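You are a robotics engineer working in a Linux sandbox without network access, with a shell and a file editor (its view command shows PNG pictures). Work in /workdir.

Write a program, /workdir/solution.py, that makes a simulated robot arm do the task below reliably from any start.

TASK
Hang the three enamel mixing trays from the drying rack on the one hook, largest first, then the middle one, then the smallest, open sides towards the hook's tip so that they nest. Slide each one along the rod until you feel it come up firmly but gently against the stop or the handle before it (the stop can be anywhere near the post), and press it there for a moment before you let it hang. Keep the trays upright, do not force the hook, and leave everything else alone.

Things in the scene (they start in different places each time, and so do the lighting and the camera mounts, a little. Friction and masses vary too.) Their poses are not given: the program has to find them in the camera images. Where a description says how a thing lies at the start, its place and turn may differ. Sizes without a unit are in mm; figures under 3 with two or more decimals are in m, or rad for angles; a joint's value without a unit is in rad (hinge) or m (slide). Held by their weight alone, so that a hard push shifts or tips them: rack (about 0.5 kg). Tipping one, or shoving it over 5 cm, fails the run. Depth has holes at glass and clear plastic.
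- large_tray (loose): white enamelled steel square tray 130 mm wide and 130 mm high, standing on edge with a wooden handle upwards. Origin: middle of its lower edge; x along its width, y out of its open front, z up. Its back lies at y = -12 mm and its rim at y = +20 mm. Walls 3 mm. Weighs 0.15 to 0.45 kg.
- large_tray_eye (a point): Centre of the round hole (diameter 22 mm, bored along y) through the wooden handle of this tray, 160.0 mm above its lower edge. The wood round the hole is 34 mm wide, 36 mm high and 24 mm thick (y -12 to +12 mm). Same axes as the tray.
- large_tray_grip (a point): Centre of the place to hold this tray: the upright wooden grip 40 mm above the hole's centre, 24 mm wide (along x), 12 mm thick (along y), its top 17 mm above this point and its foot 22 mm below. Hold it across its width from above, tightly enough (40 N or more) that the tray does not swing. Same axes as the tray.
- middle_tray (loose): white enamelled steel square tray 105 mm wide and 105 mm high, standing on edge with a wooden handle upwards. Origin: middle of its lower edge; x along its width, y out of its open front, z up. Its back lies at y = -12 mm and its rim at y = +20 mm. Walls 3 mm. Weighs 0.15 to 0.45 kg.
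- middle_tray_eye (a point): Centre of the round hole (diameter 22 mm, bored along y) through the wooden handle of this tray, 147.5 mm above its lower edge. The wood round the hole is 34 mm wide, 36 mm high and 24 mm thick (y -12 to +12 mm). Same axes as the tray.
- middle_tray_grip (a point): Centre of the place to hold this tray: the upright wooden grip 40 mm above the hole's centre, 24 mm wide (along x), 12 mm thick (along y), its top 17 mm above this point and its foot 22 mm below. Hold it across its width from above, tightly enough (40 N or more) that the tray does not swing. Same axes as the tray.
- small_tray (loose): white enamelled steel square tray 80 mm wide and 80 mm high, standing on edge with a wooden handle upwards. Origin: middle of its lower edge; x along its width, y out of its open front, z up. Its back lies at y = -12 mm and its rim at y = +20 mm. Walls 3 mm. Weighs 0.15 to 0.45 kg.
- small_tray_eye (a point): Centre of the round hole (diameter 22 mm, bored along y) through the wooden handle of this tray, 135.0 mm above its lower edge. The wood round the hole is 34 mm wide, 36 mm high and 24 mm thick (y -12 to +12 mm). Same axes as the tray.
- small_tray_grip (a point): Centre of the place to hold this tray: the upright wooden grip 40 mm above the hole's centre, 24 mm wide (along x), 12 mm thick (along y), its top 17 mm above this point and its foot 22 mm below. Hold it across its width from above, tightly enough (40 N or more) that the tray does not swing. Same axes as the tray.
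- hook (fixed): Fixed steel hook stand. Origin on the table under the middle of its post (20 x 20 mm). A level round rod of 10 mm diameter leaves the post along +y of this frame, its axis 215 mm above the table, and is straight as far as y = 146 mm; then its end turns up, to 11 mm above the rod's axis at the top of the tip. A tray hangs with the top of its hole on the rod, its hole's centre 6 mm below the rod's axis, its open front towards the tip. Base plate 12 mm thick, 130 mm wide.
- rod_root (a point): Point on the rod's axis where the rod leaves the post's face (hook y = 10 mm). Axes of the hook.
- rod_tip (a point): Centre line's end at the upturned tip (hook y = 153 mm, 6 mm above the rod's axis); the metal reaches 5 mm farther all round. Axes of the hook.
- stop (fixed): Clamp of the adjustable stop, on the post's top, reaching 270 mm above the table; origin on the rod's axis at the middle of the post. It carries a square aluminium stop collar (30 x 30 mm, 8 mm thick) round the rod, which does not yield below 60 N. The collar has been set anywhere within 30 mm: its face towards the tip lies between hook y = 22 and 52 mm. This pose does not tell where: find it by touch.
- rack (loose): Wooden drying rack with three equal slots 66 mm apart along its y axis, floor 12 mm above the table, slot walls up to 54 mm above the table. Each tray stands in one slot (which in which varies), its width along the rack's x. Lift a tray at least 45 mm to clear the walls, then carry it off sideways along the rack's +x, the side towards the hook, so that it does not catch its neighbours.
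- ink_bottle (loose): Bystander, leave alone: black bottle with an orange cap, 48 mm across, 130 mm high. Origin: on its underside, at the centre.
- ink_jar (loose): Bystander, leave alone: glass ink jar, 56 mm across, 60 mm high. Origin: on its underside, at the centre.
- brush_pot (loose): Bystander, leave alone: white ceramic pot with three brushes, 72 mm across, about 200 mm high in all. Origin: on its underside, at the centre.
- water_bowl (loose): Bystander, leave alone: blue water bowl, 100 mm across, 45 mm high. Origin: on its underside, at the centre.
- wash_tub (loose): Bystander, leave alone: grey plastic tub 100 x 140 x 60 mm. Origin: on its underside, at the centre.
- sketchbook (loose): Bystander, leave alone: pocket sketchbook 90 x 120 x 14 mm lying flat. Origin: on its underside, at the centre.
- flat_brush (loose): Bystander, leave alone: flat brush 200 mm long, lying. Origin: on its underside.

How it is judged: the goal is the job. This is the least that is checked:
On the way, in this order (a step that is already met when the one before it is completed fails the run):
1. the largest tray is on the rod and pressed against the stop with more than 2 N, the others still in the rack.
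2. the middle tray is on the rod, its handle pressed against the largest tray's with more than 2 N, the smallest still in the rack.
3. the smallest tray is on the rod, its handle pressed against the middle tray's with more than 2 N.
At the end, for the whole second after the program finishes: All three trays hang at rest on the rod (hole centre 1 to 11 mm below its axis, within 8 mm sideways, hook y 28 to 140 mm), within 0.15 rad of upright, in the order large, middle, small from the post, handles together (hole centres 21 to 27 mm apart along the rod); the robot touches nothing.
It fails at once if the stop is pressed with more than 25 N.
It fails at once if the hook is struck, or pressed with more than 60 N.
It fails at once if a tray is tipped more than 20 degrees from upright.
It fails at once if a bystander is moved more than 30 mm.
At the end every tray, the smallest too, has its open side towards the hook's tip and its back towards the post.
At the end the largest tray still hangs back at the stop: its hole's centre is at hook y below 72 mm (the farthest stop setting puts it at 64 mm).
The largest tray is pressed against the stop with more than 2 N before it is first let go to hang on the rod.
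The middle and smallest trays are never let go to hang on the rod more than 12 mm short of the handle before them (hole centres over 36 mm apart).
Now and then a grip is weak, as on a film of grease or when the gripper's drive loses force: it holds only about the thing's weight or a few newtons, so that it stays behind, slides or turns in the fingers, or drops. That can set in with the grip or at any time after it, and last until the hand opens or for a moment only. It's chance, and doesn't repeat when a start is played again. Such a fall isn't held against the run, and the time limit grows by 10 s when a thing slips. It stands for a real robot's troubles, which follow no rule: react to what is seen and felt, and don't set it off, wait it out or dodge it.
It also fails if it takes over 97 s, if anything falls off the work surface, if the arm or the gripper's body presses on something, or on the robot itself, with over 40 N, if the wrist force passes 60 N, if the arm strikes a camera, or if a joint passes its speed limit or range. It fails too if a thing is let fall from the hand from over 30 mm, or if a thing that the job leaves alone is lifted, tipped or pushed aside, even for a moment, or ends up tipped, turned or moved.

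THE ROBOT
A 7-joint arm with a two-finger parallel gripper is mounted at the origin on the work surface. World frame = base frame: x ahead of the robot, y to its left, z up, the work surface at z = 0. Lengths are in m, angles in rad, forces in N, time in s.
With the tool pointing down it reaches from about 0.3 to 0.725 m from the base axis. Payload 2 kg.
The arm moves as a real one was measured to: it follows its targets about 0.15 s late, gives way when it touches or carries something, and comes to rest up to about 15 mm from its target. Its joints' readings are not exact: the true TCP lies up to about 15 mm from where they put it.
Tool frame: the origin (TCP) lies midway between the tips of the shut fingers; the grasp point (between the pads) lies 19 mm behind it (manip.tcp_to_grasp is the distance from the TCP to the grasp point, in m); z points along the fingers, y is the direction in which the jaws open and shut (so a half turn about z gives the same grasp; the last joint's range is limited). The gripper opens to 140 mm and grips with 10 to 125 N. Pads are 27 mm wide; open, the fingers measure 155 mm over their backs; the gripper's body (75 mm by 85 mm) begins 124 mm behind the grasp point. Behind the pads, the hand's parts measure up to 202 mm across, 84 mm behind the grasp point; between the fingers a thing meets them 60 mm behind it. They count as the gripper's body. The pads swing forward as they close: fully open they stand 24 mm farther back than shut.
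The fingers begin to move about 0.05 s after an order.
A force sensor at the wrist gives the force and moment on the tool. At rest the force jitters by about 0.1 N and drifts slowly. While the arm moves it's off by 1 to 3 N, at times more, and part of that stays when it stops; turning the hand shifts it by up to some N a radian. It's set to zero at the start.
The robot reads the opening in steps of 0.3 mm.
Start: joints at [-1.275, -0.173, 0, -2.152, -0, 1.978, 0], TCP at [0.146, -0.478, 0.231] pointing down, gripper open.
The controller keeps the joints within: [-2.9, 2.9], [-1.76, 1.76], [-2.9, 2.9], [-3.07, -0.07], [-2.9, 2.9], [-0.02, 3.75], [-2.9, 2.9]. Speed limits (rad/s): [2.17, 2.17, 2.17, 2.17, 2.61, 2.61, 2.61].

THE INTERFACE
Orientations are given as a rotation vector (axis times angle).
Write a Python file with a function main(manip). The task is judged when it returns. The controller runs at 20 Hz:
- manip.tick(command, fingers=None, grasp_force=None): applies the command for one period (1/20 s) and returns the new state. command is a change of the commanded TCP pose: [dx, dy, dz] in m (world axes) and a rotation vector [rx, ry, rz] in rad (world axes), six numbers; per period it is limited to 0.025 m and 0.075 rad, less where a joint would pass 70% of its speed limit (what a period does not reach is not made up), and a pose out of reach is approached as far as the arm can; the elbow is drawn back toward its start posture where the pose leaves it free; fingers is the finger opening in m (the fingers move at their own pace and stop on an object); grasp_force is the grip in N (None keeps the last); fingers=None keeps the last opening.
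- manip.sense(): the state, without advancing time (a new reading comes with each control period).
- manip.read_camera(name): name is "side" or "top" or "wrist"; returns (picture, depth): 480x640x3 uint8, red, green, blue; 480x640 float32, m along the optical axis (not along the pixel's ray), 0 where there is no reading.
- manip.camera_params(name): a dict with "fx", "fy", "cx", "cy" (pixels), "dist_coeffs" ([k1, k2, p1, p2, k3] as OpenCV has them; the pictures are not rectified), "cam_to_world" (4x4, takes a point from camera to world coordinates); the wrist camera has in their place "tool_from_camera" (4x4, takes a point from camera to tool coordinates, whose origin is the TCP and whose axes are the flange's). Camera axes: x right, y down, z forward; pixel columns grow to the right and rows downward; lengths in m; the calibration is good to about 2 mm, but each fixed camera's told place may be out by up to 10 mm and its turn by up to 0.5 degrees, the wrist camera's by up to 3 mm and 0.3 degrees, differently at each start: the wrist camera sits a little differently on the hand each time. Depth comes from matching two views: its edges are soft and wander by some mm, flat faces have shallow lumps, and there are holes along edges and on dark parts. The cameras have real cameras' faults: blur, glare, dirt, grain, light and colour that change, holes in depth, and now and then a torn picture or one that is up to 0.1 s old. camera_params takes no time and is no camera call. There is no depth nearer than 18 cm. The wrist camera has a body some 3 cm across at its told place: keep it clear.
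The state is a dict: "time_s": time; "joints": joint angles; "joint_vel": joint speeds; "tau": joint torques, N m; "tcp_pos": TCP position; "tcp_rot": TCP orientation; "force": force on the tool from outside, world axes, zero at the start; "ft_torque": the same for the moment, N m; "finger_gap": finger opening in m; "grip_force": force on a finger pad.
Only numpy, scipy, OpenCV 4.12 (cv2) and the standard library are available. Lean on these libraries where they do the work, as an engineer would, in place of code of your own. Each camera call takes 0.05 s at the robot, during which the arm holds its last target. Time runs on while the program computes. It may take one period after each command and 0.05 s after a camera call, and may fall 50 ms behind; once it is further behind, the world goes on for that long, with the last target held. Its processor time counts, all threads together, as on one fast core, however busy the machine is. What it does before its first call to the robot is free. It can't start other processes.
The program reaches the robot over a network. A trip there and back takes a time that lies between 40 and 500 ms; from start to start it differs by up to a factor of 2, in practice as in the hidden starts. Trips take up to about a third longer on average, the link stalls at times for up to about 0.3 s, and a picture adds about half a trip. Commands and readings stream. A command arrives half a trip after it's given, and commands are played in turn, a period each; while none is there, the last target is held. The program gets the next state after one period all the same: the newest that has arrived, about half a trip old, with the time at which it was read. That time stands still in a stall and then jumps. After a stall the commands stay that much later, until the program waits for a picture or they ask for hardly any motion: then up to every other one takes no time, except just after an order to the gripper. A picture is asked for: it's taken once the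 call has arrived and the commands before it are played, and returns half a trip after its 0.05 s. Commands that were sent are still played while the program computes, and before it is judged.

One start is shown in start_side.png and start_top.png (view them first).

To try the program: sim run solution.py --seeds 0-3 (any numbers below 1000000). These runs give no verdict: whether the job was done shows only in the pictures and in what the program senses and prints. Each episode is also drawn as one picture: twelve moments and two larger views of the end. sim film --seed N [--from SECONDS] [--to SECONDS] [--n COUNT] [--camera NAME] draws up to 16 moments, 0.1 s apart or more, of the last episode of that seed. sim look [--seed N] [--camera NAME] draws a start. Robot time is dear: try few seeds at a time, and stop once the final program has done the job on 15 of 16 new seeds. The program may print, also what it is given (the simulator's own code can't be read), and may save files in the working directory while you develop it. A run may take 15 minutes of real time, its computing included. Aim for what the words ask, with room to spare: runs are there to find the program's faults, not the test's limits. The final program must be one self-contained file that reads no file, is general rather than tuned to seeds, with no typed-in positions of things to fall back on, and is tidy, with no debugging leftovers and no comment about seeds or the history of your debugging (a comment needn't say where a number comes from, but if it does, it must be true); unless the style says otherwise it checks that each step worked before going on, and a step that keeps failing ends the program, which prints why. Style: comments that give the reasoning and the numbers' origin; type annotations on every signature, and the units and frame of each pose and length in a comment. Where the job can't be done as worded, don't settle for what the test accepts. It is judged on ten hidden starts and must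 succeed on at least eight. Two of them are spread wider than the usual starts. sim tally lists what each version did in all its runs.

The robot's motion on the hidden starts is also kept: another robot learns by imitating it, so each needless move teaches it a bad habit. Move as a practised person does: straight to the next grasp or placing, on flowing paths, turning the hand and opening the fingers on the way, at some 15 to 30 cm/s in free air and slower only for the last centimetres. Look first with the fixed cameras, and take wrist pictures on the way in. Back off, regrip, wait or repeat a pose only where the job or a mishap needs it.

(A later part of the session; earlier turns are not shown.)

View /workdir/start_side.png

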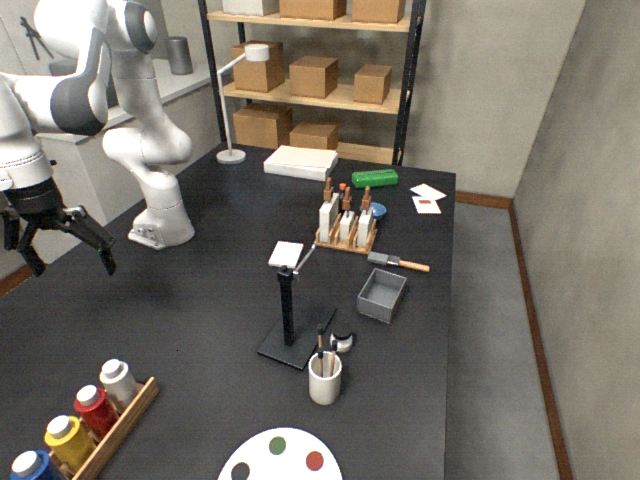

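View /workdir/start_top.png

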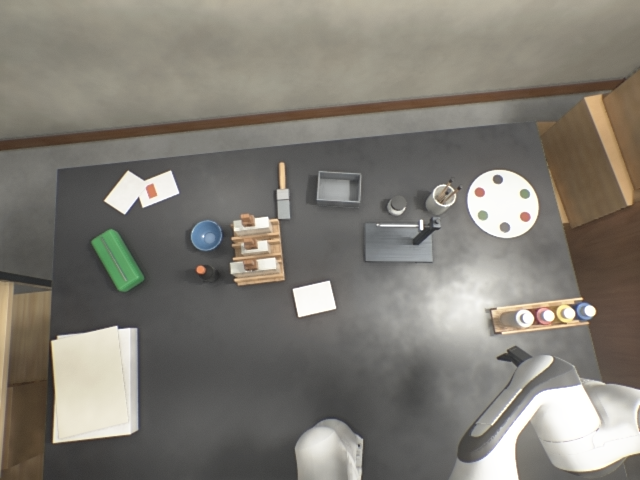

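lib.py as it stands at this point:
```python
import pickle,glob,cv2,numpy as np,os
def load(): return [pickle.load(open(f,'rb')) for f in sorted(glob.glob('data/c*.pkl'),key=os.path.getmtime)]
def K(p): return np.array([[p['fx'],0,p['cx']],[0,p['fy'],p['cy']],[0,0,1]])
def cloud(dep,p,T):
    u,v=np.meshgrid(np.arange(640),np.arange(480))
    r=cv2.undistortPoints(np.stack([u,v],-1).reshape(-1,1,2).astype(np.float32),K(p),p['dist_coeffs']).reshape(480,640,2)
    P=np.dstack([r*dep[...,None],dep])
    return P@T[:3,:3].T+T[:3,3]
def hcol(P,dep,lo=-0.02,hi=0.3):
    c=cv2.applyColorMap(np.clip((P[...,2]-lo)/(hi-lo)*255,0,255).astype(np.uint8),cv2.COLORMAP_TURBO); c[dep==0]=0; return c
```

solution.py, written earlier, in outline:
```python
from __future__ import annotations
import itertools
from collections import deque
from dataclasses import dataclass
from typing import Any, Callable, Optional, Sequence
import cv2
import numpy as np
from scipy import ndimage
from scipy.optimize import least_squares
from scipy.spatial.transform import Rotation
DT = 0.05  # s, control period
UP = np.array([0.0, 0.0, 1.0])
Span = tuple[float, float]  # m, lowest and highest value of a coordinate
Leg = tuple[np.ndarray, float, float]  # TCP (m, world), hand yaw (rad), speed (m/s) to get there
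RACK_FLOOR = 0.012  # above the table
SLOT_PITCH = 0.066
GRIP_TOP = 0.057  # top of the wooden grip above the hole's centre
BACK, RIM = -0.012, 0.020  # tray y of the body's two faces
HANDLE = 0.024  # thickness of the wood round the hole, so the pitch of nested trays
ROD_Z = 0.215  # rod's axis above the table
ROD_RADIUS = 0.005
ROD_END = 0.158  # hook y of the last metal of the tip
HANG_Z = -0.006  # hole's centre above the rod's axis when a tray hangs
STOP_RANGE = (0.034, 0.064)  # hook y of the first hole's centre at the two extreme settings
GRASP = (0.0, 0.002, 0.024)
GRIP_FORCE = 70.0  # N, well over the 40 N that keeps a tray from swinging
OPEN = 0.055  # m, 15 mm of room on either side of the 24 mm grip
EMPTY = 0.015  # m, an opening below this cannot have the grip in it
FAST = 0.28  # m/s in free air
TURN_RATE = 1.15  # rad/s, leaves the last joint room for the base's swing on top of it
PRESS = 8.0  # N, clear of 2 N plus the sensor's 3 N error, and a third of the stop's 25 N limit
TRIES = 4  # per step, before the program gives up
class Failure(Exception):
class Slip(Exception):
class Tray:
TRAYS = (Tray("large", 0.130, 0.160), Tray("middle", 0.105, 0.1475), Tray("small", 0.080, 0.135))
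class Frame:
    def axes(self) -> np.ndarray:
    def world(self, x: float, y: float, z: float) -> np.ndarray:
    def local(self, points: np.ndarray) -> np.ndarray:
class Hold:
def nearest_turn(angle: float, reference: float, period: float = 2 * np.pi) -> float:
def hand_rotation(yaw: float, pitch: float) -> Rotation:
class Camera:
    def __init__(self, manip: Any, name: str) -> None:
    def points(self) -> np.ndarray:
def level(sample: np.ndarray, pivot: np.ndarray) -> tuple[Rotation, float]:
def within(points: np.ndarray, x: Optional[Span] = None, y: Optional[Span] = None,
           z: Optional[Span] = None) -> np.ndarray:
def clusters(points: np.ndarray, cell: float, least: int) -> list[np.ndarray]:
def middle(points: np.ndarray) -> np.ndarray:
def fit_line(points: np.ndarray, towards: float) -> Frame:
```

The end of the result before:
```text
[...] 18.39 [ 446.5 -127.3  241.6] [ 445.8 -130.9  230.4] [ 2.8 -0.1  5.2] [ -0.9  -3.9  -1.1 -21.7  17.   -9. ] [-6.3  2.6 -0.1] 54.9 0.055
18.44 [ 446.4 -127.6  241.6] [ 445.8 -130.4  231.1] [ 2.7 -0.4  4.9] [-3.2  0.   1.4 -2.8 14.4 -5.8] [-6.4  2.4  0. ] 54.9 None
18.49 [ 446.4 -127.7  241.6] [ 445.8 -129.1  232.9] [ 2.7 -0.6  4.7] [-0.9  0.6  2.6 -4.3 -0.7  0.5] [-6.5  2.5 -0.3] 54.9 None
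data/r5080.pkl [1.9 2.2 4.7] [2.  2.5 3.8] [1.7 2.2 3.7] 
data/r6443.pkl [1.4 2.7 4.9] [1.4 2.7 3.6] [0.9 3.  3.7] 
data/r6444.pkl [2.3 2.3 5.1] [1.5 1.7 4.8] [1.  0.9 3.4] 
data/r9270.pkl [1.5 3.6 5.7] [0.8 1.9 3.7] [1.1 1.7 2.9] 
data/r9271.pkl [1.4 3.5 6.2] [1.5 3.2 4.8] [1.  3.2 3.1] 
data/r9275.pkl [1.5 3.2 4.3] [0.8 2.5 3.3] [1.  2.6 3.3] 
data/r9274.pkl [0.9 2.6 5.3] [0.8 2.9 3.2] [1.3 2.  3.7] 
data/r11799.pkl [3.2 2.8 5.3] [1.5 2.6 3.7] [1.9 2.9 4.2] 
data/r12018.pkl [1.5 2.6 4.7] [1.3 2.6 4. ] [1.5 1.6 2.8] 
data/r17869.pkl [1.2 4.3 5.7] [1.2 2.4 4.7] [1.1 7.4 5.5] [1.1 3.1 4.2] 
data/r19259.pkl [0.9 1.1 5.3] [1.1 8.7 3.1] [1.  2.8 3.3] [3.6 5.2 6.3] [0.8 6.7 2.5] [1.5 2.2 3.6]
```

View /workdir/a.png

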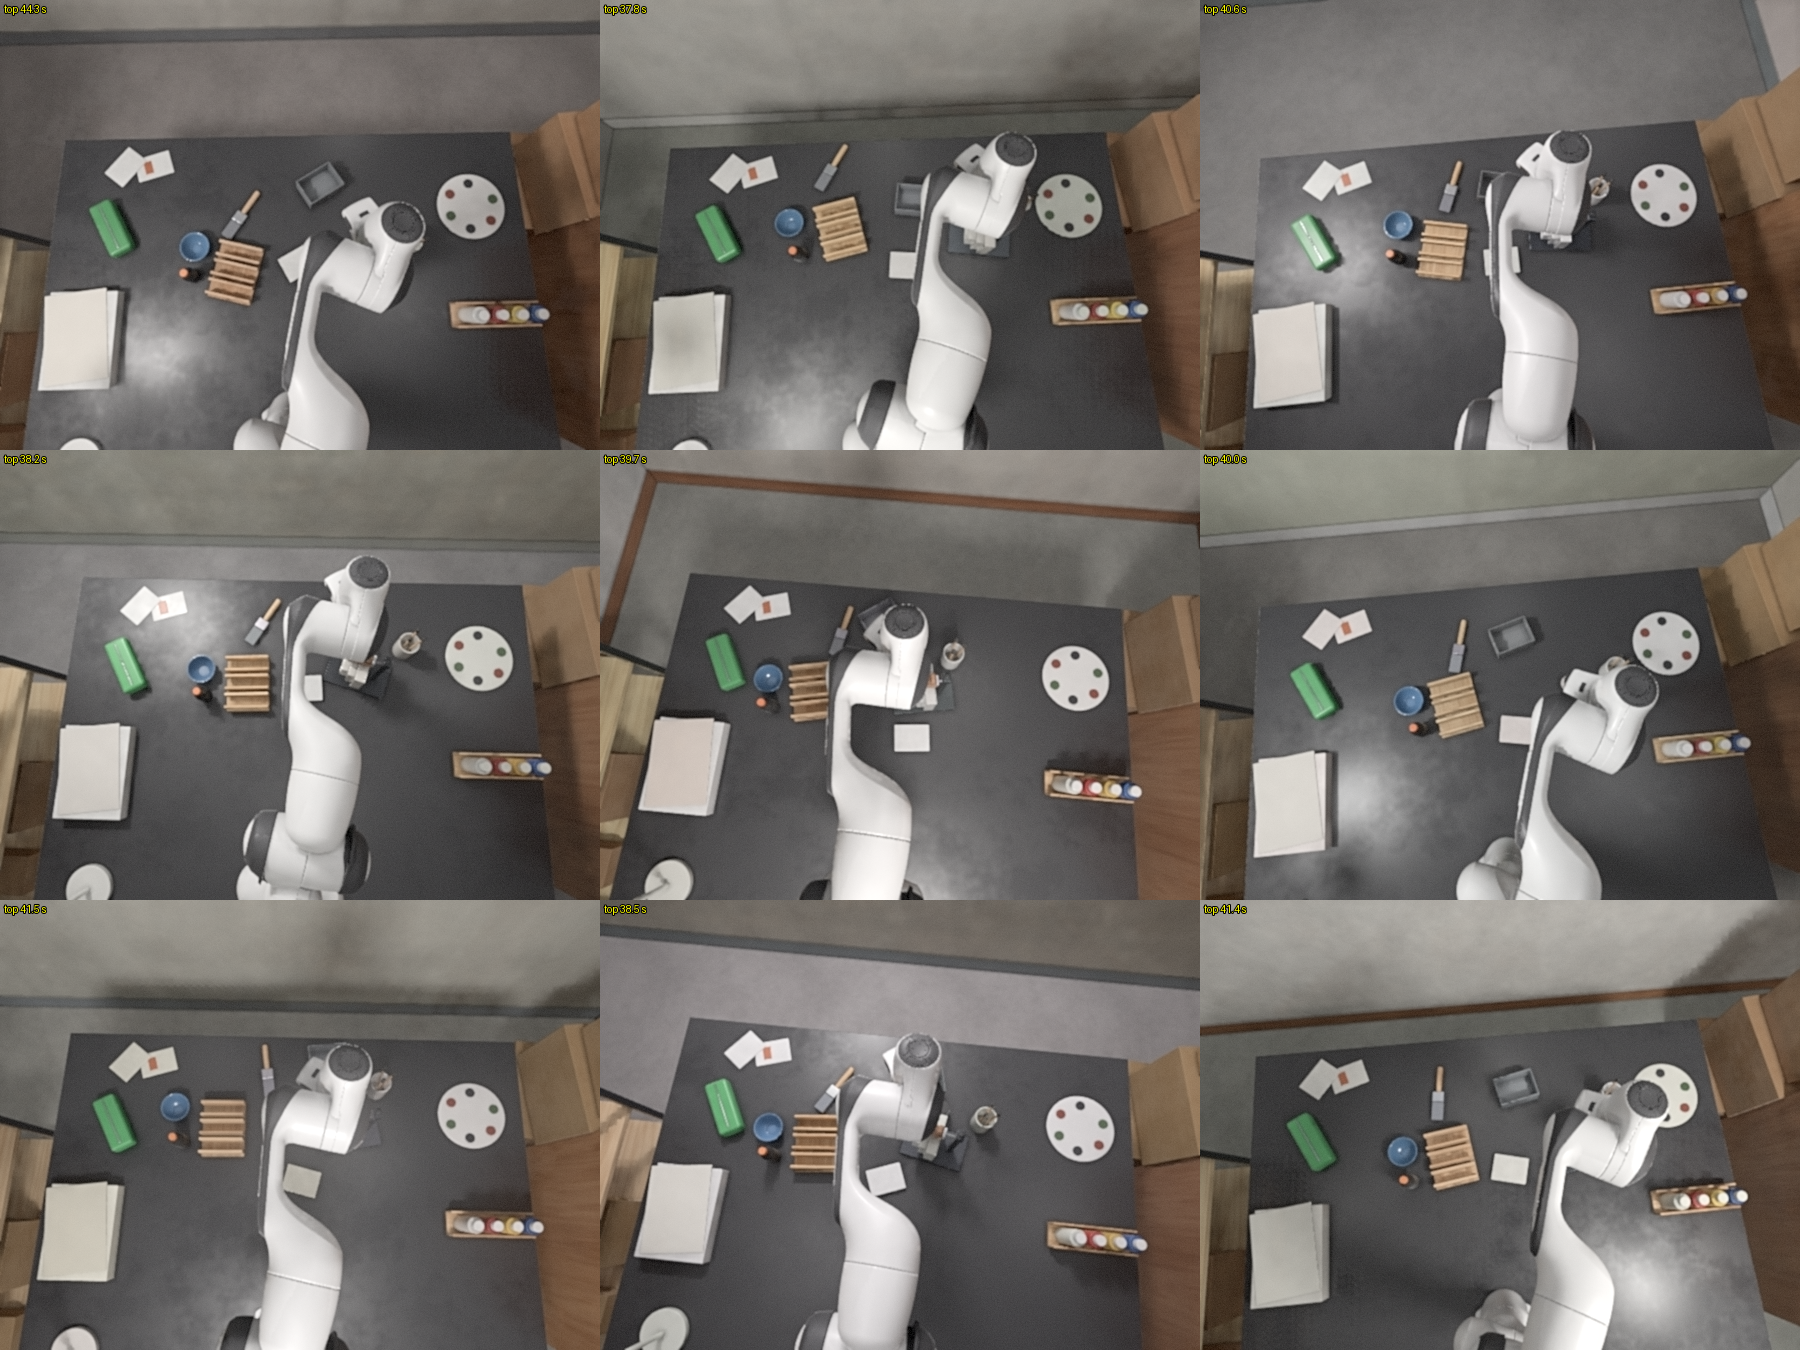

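```bash
cd /workdir; cat > chk.py <<'E'
from lib import *
import solution as S,sys
fs=sys.argv[1:] or sorted(glob.glob('data/r*.pkl'),key=os.path.getmtime)[:9]
rows=[]
for f in fs:
    d=pickle.load(open(f,'rb'))
    class M:
        def camera_params(s,n): return d['par'][n]
        def read_camera(s,n): return s.pic[1]
        def sense(s): return s.pic[2]
    m=M();W=[p for p in d['pics'] if p[0]=='wrist'];m.pic=W[0];a=S.Arm(m);G=[]
    for p in W:
        m.pic=p;P=a.look();P=S.within(P,(0.3,0.85),(-0.5,0.45),(0.035,0.135));g=np.zeros((275,475),np.uint8)
        g[((P[:,0]-.3)/.002).astype(int).clip(0,274),((P[:,1]+.5)/.002).astype(int).clip(0,474)]=255;G.append(g)
    im=np.dstack([G[6]|G[7]|G[8],G[6]|G[7]|G[8],G[0]|G[1]]).copy();im=cv2.resize(im,None,fx=1.35,fy=1.35);cv2.putText(im,f,(5,15),0,.5,(0,255,0));rows.append(im)
while len(rows)%3: rows.append(rows[0]*0)
cv2.imwrite('a.png',np.vstack([np.hstack(rows[i:i+3]) for i in range(0,len(rows),3)]))
E
python3 chk.py
```

View /workdir/a.png

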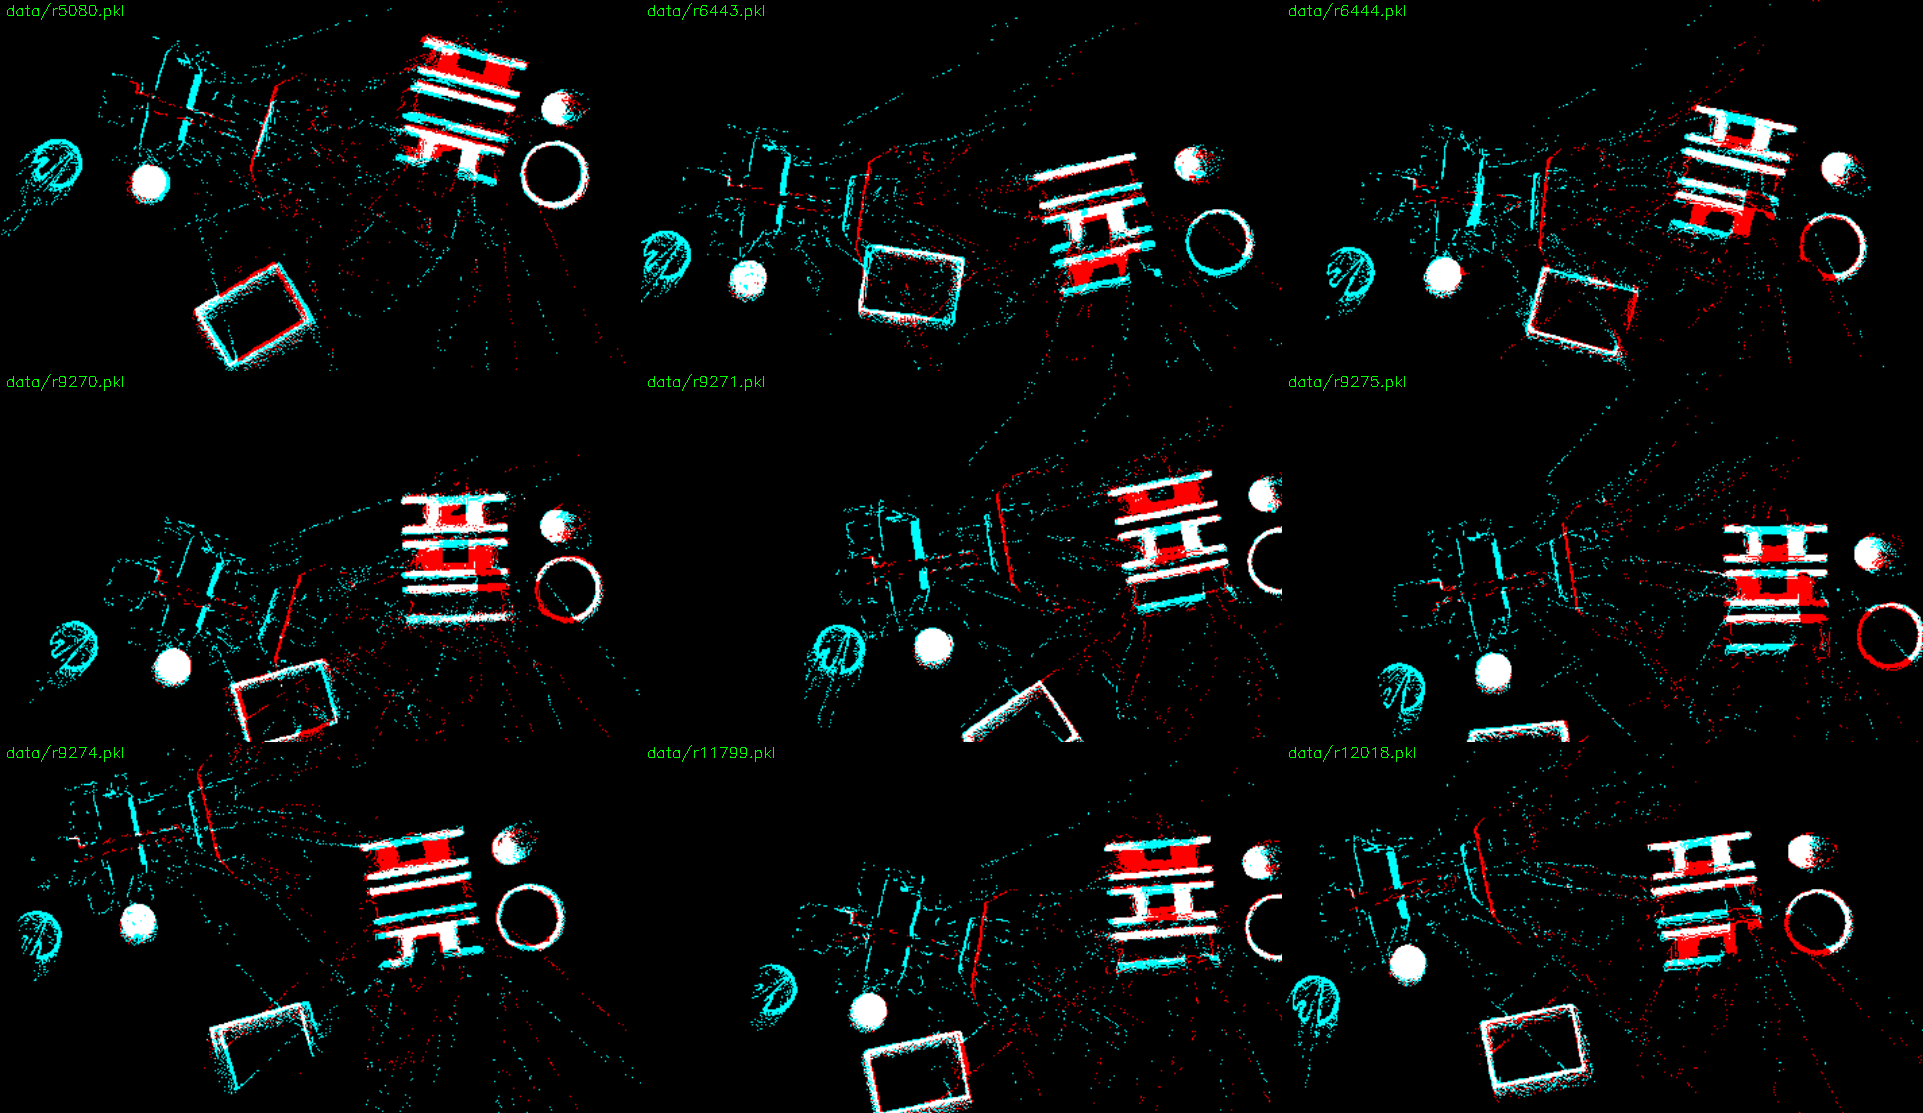

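```bash
cd /workdir; cat > chk2.py <<'E'
from lib import *
import solution as S,sys
from scipy.spatial import cKDTree
np.set_printoptions(precision=1,suppress=True,linewidth=200)
for f in sys.argv[1:] or sorted(glob.glob('data/r*.pkl'),key=os.path.getmtime)[:9]:
    d=pickle.load(open(f,'rb'))
    class M:
        def camera_params(s,n): return d['par'][n]
        def read_camera(s,n): return s.pic[1]
        def sense(s): return s.pic[2]
    m=M();m.pic=d['pics'][0];hook,_,slots=S.survey([S.Camera(m,'top')]);W=[p for p in d['pics'] if p[0]=='wrist'];m.pic=W[0];a=S.Arm(m);C=[]
    for p in W: m.pic=p;C.append(a.look())
    e=S.find_standing(C[0],S.TRAYS[0],slots[0]);print(f)
    for k in (0,3,6):
        w=S.within(e.local(C[k]),(-.09,.09),(-.18,.18));w=w[np.abs(w[:,2]+e.origin[2]-.054)<.002]
        cs=sorted([S.middle(c)[:2]*1e3 for c in S.clusters(w,.002,100) if np.ptp(c[:,0])>.12],key=lambda v:v[1]);print('  walls',*cs)
    m.pic=W[1];a.look();hook=S.find_rod(C[1],hook,hook.local(a.position)[1]-.022)
    for k in (1,4,7):
        w=S.within(hook.local(C[k]),(-.3,.3),(-.05,.4));w=w[np.abs(w[:,2]+.215-.059)<.003]
        cs=[c for c in S.clusters(w,.004,300) if np.ptp(c[:,:2],axis=0).min()>.08]
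        for c in cs: print('  tub',np.percentile(c[:,0],[1,99])*1e3,np.percentile(c[:,1],[1,99])*1e3,'nearest',c[np.argmin(np.abs(c[:,0])),:2]*1e3)
E
python3 chk2.py | grep -vE "rect|rod n"
```

```text
data/r5080.pkl
  walls [  1.1 -39.6] [ -0.2 -16.4] [ 0.1 49.7]
  walls [  7.3 -79.5] [  6.8 -14.4]
  walls [  1.9 -79.6] [  2.4 -36.4] [  1.9 -14.4] [ 0.1 29.2] [ 0.8 51.2]
  tub [188.1 298.9] [190.  348.1] nearest [186.1 279.2]
  tub [187.9 299.2] [192.6 351.9] nearest [185.6 282.5]
  tub [187.8 298.9] [197.5 356.2] nearest [186.2 287.3]
data/r6443.pkl
  walls [ -0.1 -18. ]
  walls [ -1.1 -18.4] [-1.5 25.8] [ 0.4 91.4] [  1.2 113.2]
  walls [ -0.8 -17.7] [-0.4 25.7] [ 0.5 47.5] [ -0.1 113.2]
data/r6444.pkl
  walls [  0.2 -38.9] [  0.8 -16.4] [ 0.3 50.2]
  walls [ -1.4 -38.2] [  0.3 -16.7] [ 0.4 27.2] [-0.3 50.3]
  walls [ -0.6 -83. ] [ -0.6 -18. ]
  tub [100.1 215.1] [201.9 337.4] nearest [ 99.2 217.1]
  tub [101.1 214.8] [200.8 332.9] nearest [ 99.9 217.5]
  tub [100.7 216.8] [199.4 333.7] nearest [ 99.6 213.9]
data/r9270.pkl
  walls [  -0.  -105.3] [  0.5 -40.8] [  0.1 -16.2]
  walls [  -0.2 -105.1] [  0.2 -82.1] [  1.4 -17.7]
  walls [   0.7 -148.4] [  1.2 -83.1]
  tub [ 82.4 197. ] [169.8 308.7] nearest [ 77.6 221.6]
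  tub [ 87.1 198. ] [166.3 284.1] nearest [ 85.7 212.7]
  tub [ 68.2 198.4] [166.6 278.7] nearest [ 67.3 241.3]
data/r9271.pkl
  walls [  -0.4 -105.4] [ -0.1 -40.4] [ -0.2 -16.4]
  walls [   0.5 -147.9] [  1.2 -82.1]
  walls [  -0.1 -149. ] [   1.  -105.8] [  0.6 -83.7] [  0.1 -18.3]
  tub [216.1 298.7] [103.1 263.9] nearest [214.5 223.8]
  tub [215.5 299. ] [103.  261.7] nearest [214.6 222.4]
  tub [215.8 299.1] [103.5 263.5] nearest [213.3 223.8]
data/r9275.pkl
  walls [   1.7 -105.1] [  0.  -39.9] [  0.2 -16.5]
  walls [  -0.  -106.2] [  0.7 -82.5] [ -0.1 -18.4]
  walls [   0.6 -148.1]
  tub [219.3 297.5] [  9.7 150.7] nearest [218.6  20.4]
  tub [218.9 298. ] [  8.8 150.3] nearest [217.8  23.5]
  tub [217.9 298.2] [  7.9 149.5] nearest [217.3  28.8]
data/r9274.pkl
  walls [ -0.1 -39.5] [  1.1 -16.2]
  walls [ -0.4 -84.9] [  0.5 -19.3]
  walls [ -2.8 -82.6] [ -3.3 -38.8] [ -2.6 -17.1] [-1.7 26.8] [-1.5 48.8]
data/r11799.pkl
  walls [  -0.1 -104.7] [ -0.2 -39.6] [  0.8 -16. ]
  walls [   0.8 -147.4] [  0.9 -81.4]
  walls [   0.  -147.8] [   0.8 -104.5] [  0.1 -81.6] [  0.1 -16.8]
  tub [132.2 272.8] [ 78.4 236.6] nearest [129.9 199.9]
  tub [132.1 272.2] [ 76.6 234.1] nearest [130. 196.]
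  tub [132.5 272.3] [ 76.8 234.5] nearest [130.1 195.9]
data/r12018.pkl
  walls [ -0.1 -39.2] [  0.2 -15.7]
  walls [ -1.5 -39.3] [ -1.3 -16.9] [-0.8 26.7] [-1.9 48.9]
  walls [ -0.1 -82.7] [  0.4 -17.8]
```

```bash
cd /workdir; for s in 0 1 2 3 4 5 6 7 8; do sim film --seed $s --from 0 --to 50 --n 2 --camera top; done; python3 -c "
import cv2,glob;f=sorted(glob.glob('pics/part*'))[-1];print(cv2.imread(f).shape)"
```

```text
picture: /workdir/pics/part_1_0.png
picture: /workdir/pics/part_2_1.png
picture: /workdir/pics/part_3_2.png
picture: /workdir/pics/part_4_3.png
picture: /workdir/pics/part_5_4.png
picture: /workdir/pics/part_6_5.png
picture: /workdir/pics/part_7_6.png
picture: /workdir/pics/part_8_7.png
picture: /workdir/pics/part_9_8.png
(450, 1200, 3)
```

```bash
cd /workdir; python3 - <<'E'
import cv2,numpy as np
ims=[]
for s in range(9):
    a=cv2.imread('pics/part_%d_%d.png'%(s+1,s));l,r=[cv2.cvtColor(x,cv2.COLOR_BGR2GRAY)[120:330,150:470] for x in (a[:,:600],a[:,600:])]
    ims.append(cv2.resize(np.clip(128+2*(l.astype(int)-r),0,255).astype(np.uint8),None,fx=2,fy=2))
cv2.imwrite('a.png',np.vstack([np.hstack(ims[i:i+3]) for i in (0,3,6)]))
E
```

View /workdir/a.png

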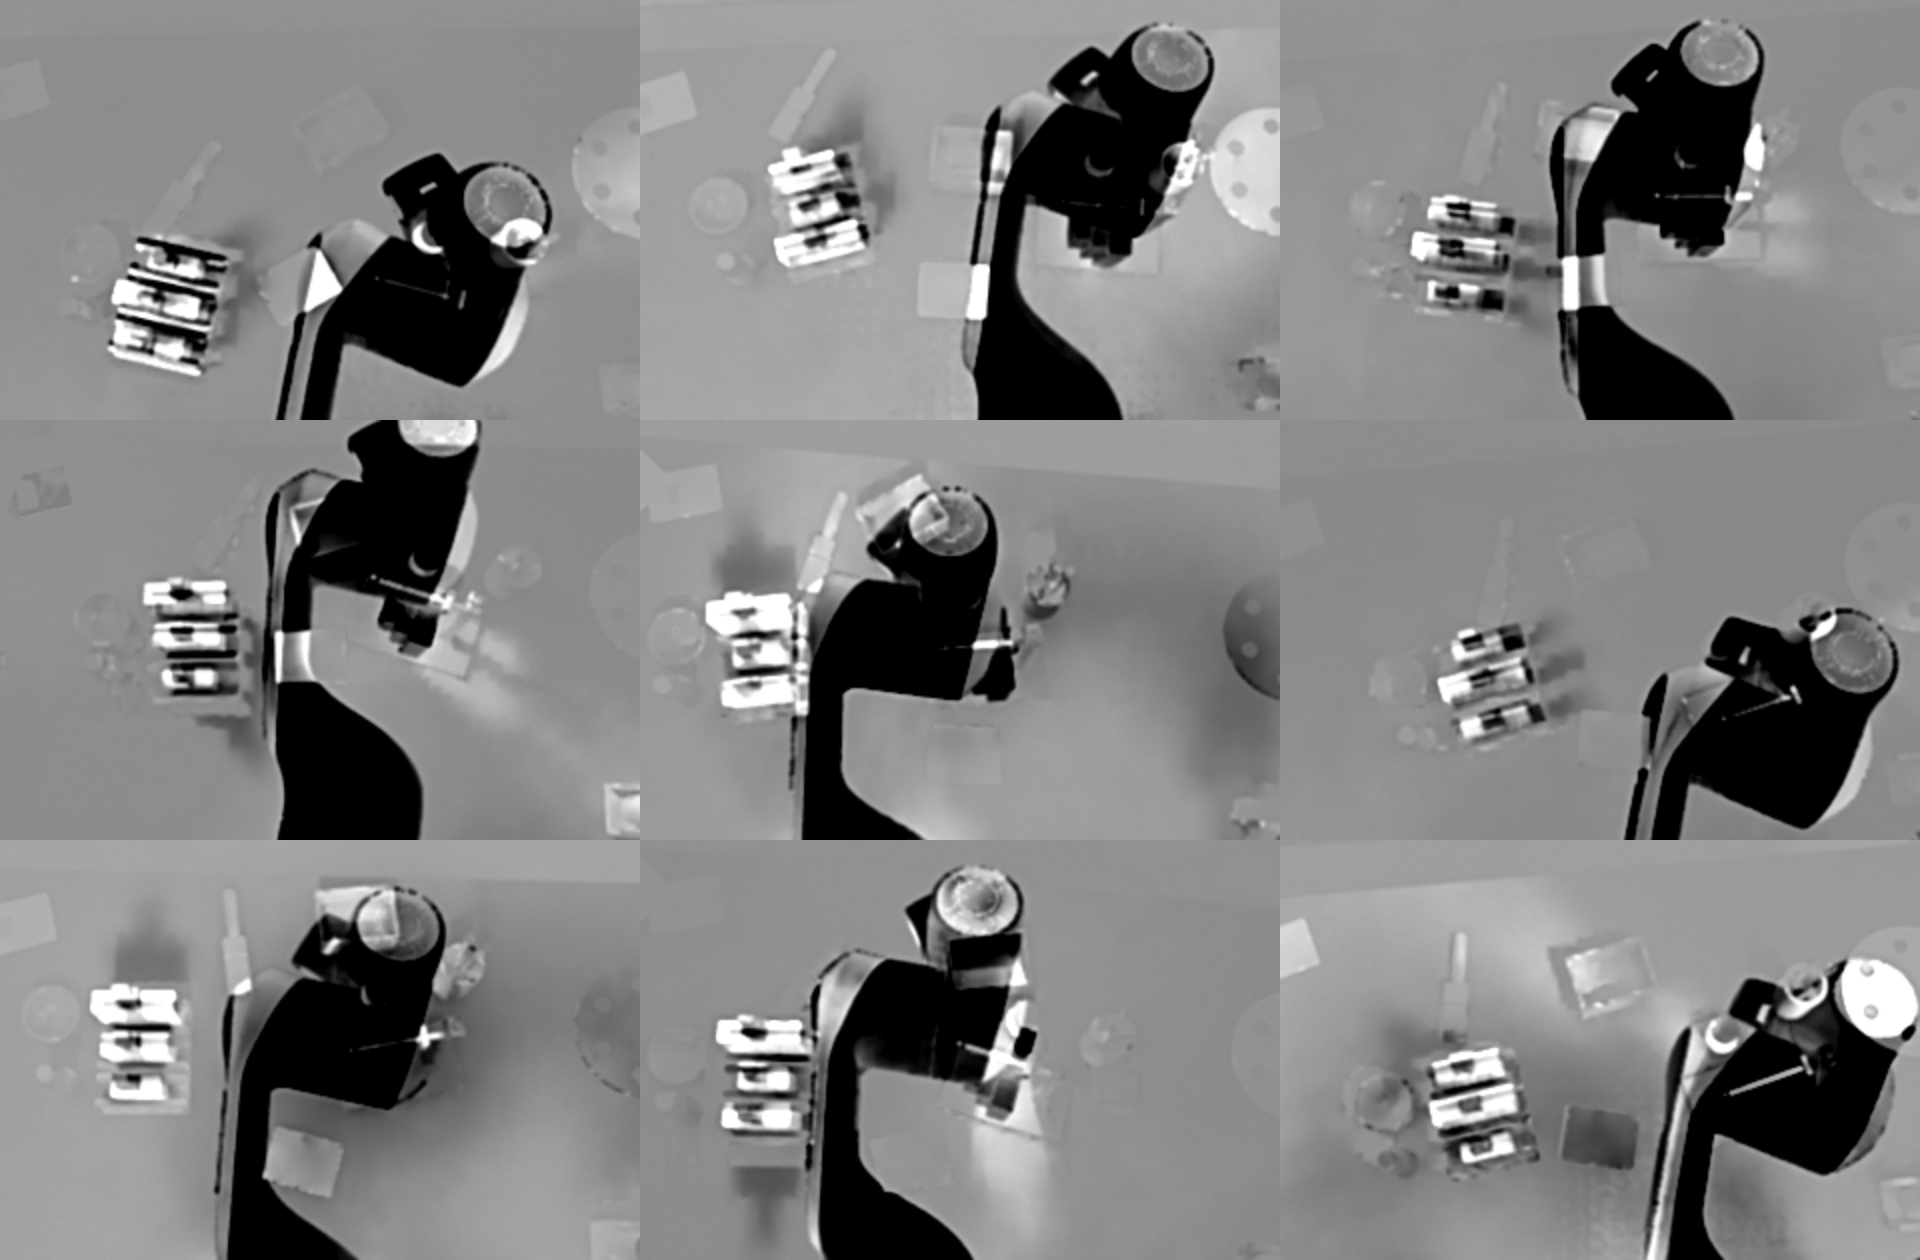

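```bash
cd /workdir; cat > lift.py <<'E'
import pickle,numpy as np,glob,os,sys
from scipy.spatial.transform import Rotation as Rot
np.set_printoptions(precision=1,suppress=True,linewidth=200)
for f in sys.argv[1:] or sorted(glob.glob('data/r*.pkl'),key=os.path.getmtime):
    L=pickle.load(open(f,'rb'))['log'];g=np.array([l[0]['grip_force'] for l in L]);P=np.array([l[0]['tcp_pos'] for l in L]);R=Rot.from_rotvec([l[0]['tcp_rot'] for l in L])
    print(f,end=' ')
    for i in np.flatnonzero((g[1:]>30)&(g[:-1]<=30))+1:
        if P[i,2]>.225: continue
        B=P+R.apply([0,0,.17]);d=R[i].inv().apply(B[i:i+30]-B[i])*1e3;d=d[:np.argmax(d[:,2]<-42)]
        print('| %5.1f %5.1f side %4.1f'%(d[:,0].min(),d[:,0].max(),np.abs(d[:,1]).max()),end=' ')
    print()
E
python3 lift.py
```

```text
data/r5080.pkl |  -3.0   0.2 side  2.0 |   0.0   7.6 side  4.2 |   0.0   9.2 side  2.2 
data/r6443.pkl |  -0.2   3.2 side  3.2 |   0.0   3.2 side  2.4 |  -0.1   3.1 side  2.4 
data/r6444.pkl |  -2.8   0.8 side  1.4 |  -0.4   3.1 side  0.9 |   0.0   3.5 side  1.5 
data/r9270.pkl |  -1.4   2.8 side  1.4 |  -0.1   2.9 side  1.3 |  -0.1   3.3 side  0.7 
data/r9271.pkl |  -0.3   3.4 side  1.0 |   0.0   4.2 side  1.1 |  -0.5   2.4 side  1.0 
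data/r9275.pkl |  -0.4   2.9 side  1.6 |  -0.8   3.1 side  0.6 |  -0.6   3.1 side  0.6 
data/r9274.pkl |  -3.0   1.6 side  1.3 |  -0.1   3.4 side  0.7 |  -1.9   2.9 side  1.3 
data/r11799.pkl |  -0.1   3.6 side  2.1 |  -0.2   3.2 side  0.7 |  -1.5   2.9 side  2.0 
data/r12018.pkl |  -0.0   3.3 side  1.0 |   0.0   3.0 side  1.9 |  -0.4   2.2 side  0.5 
data/r17869.pkl |  -0.5   3.0 side  0.7 |  -0.8   3.3 side  1.5 |  -0.9   3.5 side  1.1 
data/r19259.pkl |  -1.5   3.1 side  1.1 |  -0.3   3.6 side  1.1 |  -0.4   3.6 side  1.5
```

```bash
cd /workdir; python3 - <<'E'
import pickle,numpy as np
from scipy.spatial.transform import Rotation as Rot
np.set_printoptions(precision=1,suppress=True,linewidth=200)
for f in ('r19259','r12018'):
    L=pickle.load(open('data/%s.pkl'%f,'rb'))['log'];g=np.array([l[0]['grip_force'] for l in L]);P=np.array([l[0]['tcp_pos'] for l in L]);R=Rot.from_rotvec([l[0]['tcp_rot'] for l in L])
    for i in (np.flatnonzero((g[1:]>30)&(g[:-1]<=30))+1)[[0,-1]]:
        print(f,i)
        for k in range(i-5,i+15): print(R[i].inv().apply(P[k]-P[i])*1e3,(R[i].inv()*R[k]).as_rotvec()*1e3,L[k][4]*1e3,L[k][0]['force']-L[i-5][0]['force'])
E
```

```text
r19259 108
[-0.7  1.5  1.1] [-3.6 -0.7  2. ] [0.9 1.6 0.3 3.6 6.7 1.2] [0. 0. 0.]
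[-0.7  1.3  0.9] [-2.8 -0.7  1.9] [0.9 1.5 0.1 2.5 6.8 0.9] [ 0.1 -0.1  0. ]
[-0.4  0.9  0.6] [-1.9 -0.4  1.6] [ 0.8  1.4 -0.1  1.7  6.9  0.8] [ 0.2  0.  -0. ]
[-0.2  0.4  0.3] [-0.8 -0.4  1.2] [ 0.5  1.  -0.4  0.9  7.4  0.5] [ 0.4 -0.2  0. ]
[ 0.  -0.2 -0.1] [0.3 0.1 0.5] [ 0.2  0.6 -0.7 -0.2  7.7  0.1] [ 1.1  1.2 -2. ]
[0. 0. 0.] [0. 0. 0.] [-0.2  0.1 -1.1 -1.2  8.5 -0.6] [ 0.6  1.1 -0.8]
[-0.1 -0.2  0. ] [ 0.8 -0.5 -0.2] [-0.1  0.2 -1.  -0.8  8.3 -1.1] [ 0.3  0.1 -1.1]
[-0.  -0.1  0. ] [ 1.2 -0.7 -0.1] [-0.1  0.  -1.  -1.8  7.9 -1.3] [ 0.8  0.2 -0.7]
[ 0. -0. -0.] [ 2.  -1.1  0.3] [-0.1  0.1 -1.  -2.2  7.9 -1.2] [ 0.4 -0.1 -1.2]
[ 0.  0. -0.] [ 2.4 -1.3  0.5] [-0.1  0.2 -1.  -3.   7.6 -0.8] [ 0.4 -0.2 -1.2]
[ 0.1  0.1 -0.1] [ 2.9 -1.5  0.6] [-0.1  0.3 -0.9 -3.5  7.5 -0.6] [ 0.2 -0.5 -0.9]
[ 0.1  0.1 -0. ] [ 3.1 -1.7  0.4] [-0.2  0.4 -0.2 -4.   7.5 -0.5] [ 0.2 -0.4 -1.3]
[ 0.1  0.1 -0.1] [ 3.4 -1.7  0.1] [-0.2  0.4 -0.  -4.3  7.3 -0.7] [ 0.5 -0.4 -1.5]
[ 0.1  0.1 -0.1] [ 3.5 -1.8 -0.2] [-0.2  0.4  0.1 -4.5  7.3 -1. ] [ 0.4 -0.5 -1.2]
[ 0.1  0.1 -0.1] [ 3.  -1.6 -1.2] [-0.2  0.4  0.1 -4.6  7.2 -1.4] [ 0.4  0.  -0.2]
[ 0.1  0.  -0.1] [ 1.9 -1.  -1. ] [-0.2  0.4 -0.1 -4.1  7.4 -2.3] [ 0.2  0.1 -1. ]
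[-0.  -0.1 -0.1] [ 0.8 -0.5 -0.6] [-0.2  0.3 -0.1 -3.   7.7 -2.1] [ 0.6  0.1 -2.6]
[-0.6  0.1 -0.3] [-1.3 -1.4 -0.1] [-0.1  0.2  0.  -1.7  8.  -1.7] [ 0.   0.2 -4.1]
[-0.9  0.2 -1. ] [-2.7 -2.4  0.1] [ 0.5  0.2  0.   0.1  6.7 -1.2] [-0.2 -0.2 -4.5]
[-0.8  0.1 -4.4] [-4.4 -4.4 -0.4] [ 0.8  0.3 -0.   1.2  5.3 -1. ] [ 0.3  0.2 -5. ]
r19259 725
[-1.7  1.2  1.8] [-1.2 -3.9  0.7] [ 1.1  1.2  0.  -2.7  6.7  2.9] [0. 0. 0.]
[-1.6  0.9  1.6] [-1.1 -3.4  0.3] [ 1.2  0.9  0.  -2.6  6.7  2.4] [-0.3 -0.   0. ]
[-1.1  0.4  1. ] [-0.7 -2.2 -0.1] [ 1.   0.7  0.  -2.6  7.2  2. ] [ 0.3 -0.3 -0.2]
[-0.5  0.1  0.5] [-0.2 -1.1 -0.2] [ 0.5  0.3  0.1 -2.7  8.4  1.5] [ 0.2  0.2 -0.1]
[-0.2 -0.1  0.1] [ 0.  -0.3 -0.2] [-0.1  0.1  0.1 -2.9  9.6  1.5] [ 0.2 -0.2  1.5]
[0. 0. 0.] [0. 0. 0.] [-0.5 -0.  -0.  -3.  10.4  1.4] [-0.2  0.5  1.1]
[0.1 0.1 0. ] [-0.1  0.   0.2] [-0.6  0.1 -1.2 -2.9 10.7  1.6] [0.1 0.7 0.4]
[0.1 0.1 0. ] [-0.3  0.1  0.1] [-0.7  0.2 -1.9 -2.7 10.7  1.8] [-0.2  0.8  0.9]
[0.  0.1 0. ] [-0.4  0.1 -0. ] [-0.7  0.2 -2.1 -2.6 10.7  1.8] [-0.1  0.8  1.2]
[0.  0.1 0. ] [-0.6  0.2 -0. ] [-0.7  0.2 -2.1 -2.4 10.8  1.6] [-0.2  0.6  1.2]
[ 0.1  0.  -0. ] [-0.5  0.5 -0. ] [-0.7  0.2 -2.  -2.3 10.8  1.6] [-0.   0.5  0.8]
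[ 0.1  0.  -0. ] [-0.7  0.5 -0.1] [-0.7  0.2 -1.3 -2.2 11.1  1.6] [-0.2  0.4  0. ]
[ 0.   0.1 -0.1] [-1.1  0.2 -0.1] [-0.7  0.2 -0.1 -2.  11.   1.6] [ 0.2  0.3 -1.6]
[-0.1  0.5 -0.4] [-1.8 -0.8  0.3] [-0.6  0.2  0.1 -1.7 10.6  1.5] [-0.5  0.  -2.7]
[-0.   0.7 -1.6] [-2.7 -2.1  0.6] [-0.4  0.5  0.1 -1.3  9.6  1.9] [-0.7  0.2 -3.3]
[ 0.5  0.7 -3.8] [-3.3 -2.7  0.9] [-0.4  0.7  0.  -0.7  8.1  2.3] [-0.   0.3 -3.3]
[ 1.8  0.5 -9. ] [-4.1 -3.1  1.5] [-0.8  0.9 -0.2 -0.2  7.3  2.6] [ 0.4  0.4 -3.6]
[  3.1   0.3 -15.6] [-4.7 -2.6  2. ] [-1.9  0.9 -0.1  0.4  6.8  3.1] [ 0.3 -0.3 -2.1]
[  3.5   0.2 -23.5] [-5.9 -3.3  1.9] [-3.   0.9 -0.3  1.1  7.1  3.7] [-0.3 -0.5 -1.8]
[  3.8   0.2 -32.3] [-6.5 -3.4  2. ] [-3.1  0.9 -0.2  2.1  6.1  3.5] [-0.3 -0.5 -1.4]
r12018 103
[-1.  -0.1  0.9] [-0.1 -2.5  0.2] [1.5 1.2 1.3 3.7 2.5 0. ] [0. 0. 0.]
[-0.7 -0.2  0.7] [ 0.3 -1.7  0.3] [ 1.1  0.9  1.5  3.3  3.4 -0.5] [-0.2  0.   0.1]
[-0.6 -0.2  0.6] [ 0.5 -1.5  0.3] [ 0.8  0.7  1.3  2.8  4.2 -0.8] [-0.2 -0.  -0. ]
[-0.5 -0.2  0.5] [ 0.8 -1.1  0.5] [ 0.8  0.7  1.2  2.6  4.4 -0.8] [-0.3 -0.2 -0.1]
[-0.2 -0.1  0.2] [ 1.  -0.6  0.7] [ 0.6  0.7  1.   2.2  4.7 -0.7] [-1.9  0.4  4.1]
[0. 0. 0.] [0. 0. 0.] [ 0.4  0.7  0.7  2.   5.2 -0.5] [-0.3 -0.1 -3.3]
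[0.  0.  0.1] [ 0.1 -0.1  0.1] [ 0.1  0.8  0.5  2.9  5.9 -1.2] [-0.4 -0.3 -1.2]
[0.  0.  0.1] [ 0.3 -0.1  0.3] [ 0.1  0.8  0.6  2.8  5.8 -1.1] [-0.1  0.1 -1.9]
[0. 0. 0.] [ 0.5 -0.   0.2] [ 0.1  0.8  0.6  2.5  5.8 -0.9] [ 0.  -0.4 -1.6]
[ 0. -0.  0.] [ 0.7 -0.1  0.2] [ 0.1  0.8  0.5  2.4  5.8 -1. ] [-0.  -0.  -1.8]
[0. 0. 0.] [ 0.9 -0.1  0.3] [ 0.1  0.8  0.5  2.2  5.7 -1. ] [-0.1 -0.6 -2.5]
[ 0.1 -0.  -0.1] [ 1.1 -0.   0.3] [ 0.1  0.8  0.5  2.   5.7 -0.9] [-0.2 -0.5 -3.3]
[ 0.1 -0.1 -0.6] [ 1.3 -0.5  0.3] [ 0.   0.8  0.4  1.7  5.7 -0.9] [-0.6 -0.9 -4.2]
[ 0.2 -0.2 -1.8] [ 1.3 -1.   0. ] [ 0.1  0.7  0.   1.6  5.3 -0.9] [-0.8 -0.6 -4.1]
[ 0.9 -0.3 -5.3] [ 1.3 -1.7 -0. ] [-0.   0.5  0.   1.7  4.7 -1.2] [-0.  -0.1 -4.7]
[  1.9  -0.3 -10.3] [ 1.2 -1.4  0.2] [-0.5  0.3  0.1  1.8  4.  -1.2] [-0.9  0.1 -4.1]
[  2.8  -0.  -15.9] [ 0.8 -0.8  0.7] [-1.3  0.2 -0.1  1.9  4.3 -1. ] [-0.7 -0.1 -4.1]
[  3.3   0.2 -23.7] [-0.  -0.8  1.1] [-2.1  0.2 -0.3  2.2  5.  -0.5] [-0.4  0.3 -3.8]
[  3.4   0.8 -32.4] [-1.1 -0.7  1.9] [-2.3  0.3  0.2  3.   5.1 -0.1] [ 0.5  0.9 -4.2]
[  3.4   1.4 -43. ] [-2.5  0.2  2.5] [-2.2  0.7 -0.   4.1  5.3  0.7] [-0.2 -0.3 -2.8]
r12018 599
[-1.9  1.   1.5] [ 1.2 -4.7  0.2] [ 1.6  0.7 -0.  -7.9  2.8 -0. ] [0. 0. 0.]
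[-1.5  0.7  1.7] [ 1.  -3.8  0.3] [ 1.2  0.2  0.7 -7.9  3.5 -0. ] [-0.1 -0.3  0.4]
[-1.4  0.5  1.5] [ 0.5 -3.4  0.2] [ 0.8 -0.1  0.8 -7.8  4.4 -0. ] [-0.2 -0.3  0.4]
[-1.2  0.3  1.2] [ 0.1 -2.7  0.1] [ 0.8 -0.3  0.7 -7.3  4.8 -0.5] [-0.2 -0.5  0. ]
[-1.   0.2  1. ] [-0.1 -2.3  0.1] [ 0.6 -0.5  0.4 -7.   5.6 -0.8] [-0.3 -0.4  0.3]
[0. 0. 0.] [0. 0. 0.] [ 0.4 -0.6  0.1 -6.9  6.1 -0.7] [ 0.3 -0.5 -0.5]
[ 0.  -0.1 -0. ] [ 0.   0.  -0.1] [-0.5 -1.   0.  -7.2  8.3 -0.9] [-0.5 -0.5 -1.5]
[-0.   0.   0.3] [-0.  -0.6  0.1] [-0.6 -1.1 -0.  -7.3  8.3 -1. ] [-0.4 -0.5 -1.5]
[-0.1  0.1  0.5] [ 0.1 -1.2  0.3] [-0.5 -0.9 -0.  -7.2  7.7 -0.8] [ 0.1 -0.6 -0.2]
[-0.   0.1  0.5] [ 0.2 -1.1  0.2] [-0.5 -0.9 -0.  -7.2  7.1 -0.6] [-0.5 -0.3 -0.8]
[-0.   0.2  0.5] [ 0.5 -1.2  0.2] [-0.6 -0.8 -0.2 -7.3  7.2 -0.7] [-0.4 -0.5 -1.4]
[-0.1  0.3  0.3] [ 0.4 -1.4  0. ] [-0.6 -0.8  0.  -7.6  7.1 -0.7] [-0.6 -0.4 -1.4]
[-0.   0.4 -0.5] [ 0.  -2.2 -0.1] [-0.5 -0.7 -0.  -7.5  6.8 -0.8] [-0.4 -0.6 -2. ]
[ 0.2  0.5 -2. ] [-0.4 -2.9 -0.3] [-0.5 -0.5 -0.1 -7.   6.1 -1. ] [-0.4 -1.2 -2.1]
[ 0.9  0.3 -5.7] [-0.9 -3.6 -0.7] [-0.7 -0.5  0.  -6.5  5.5 -1.2] [ 0.1 -0.4 -2.2]
[ 1.7  0.2 -9.9] [-1.1 -3.8 -0.6] [-1.3 -0.8  0.  -5.9  4.8 -1.6] [-0.3 -1.  -2.3]
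[  2.3   0.  -15.1] [-1.4 -4.2 -1.1] [-1.9 -1.  -0.2 -5.7  4.7 -1.5] [-1.  -1.  -2.8]
[  2.8   0.  -24.1] [-1.8 -4.8 -1.3] [-2.2 -1.2  0.2 -5.4  4.3 -2. ] [-1.5 -0.2 -3. ]
[  3.    0.1 -32.8] [-2.1 -4.6 -1.2] [-2.4 -1.3 -0.2 -4.9  3.7 -2.2] [-0.5  0.2 -2.4]
[  3.1   0.4 -43.3] [-2.5 -3.5 -0.8] [-2.3 -1.3 -0.3 -4.7  3.9 -2.1] [-0.8  0.7 -2.2]
```

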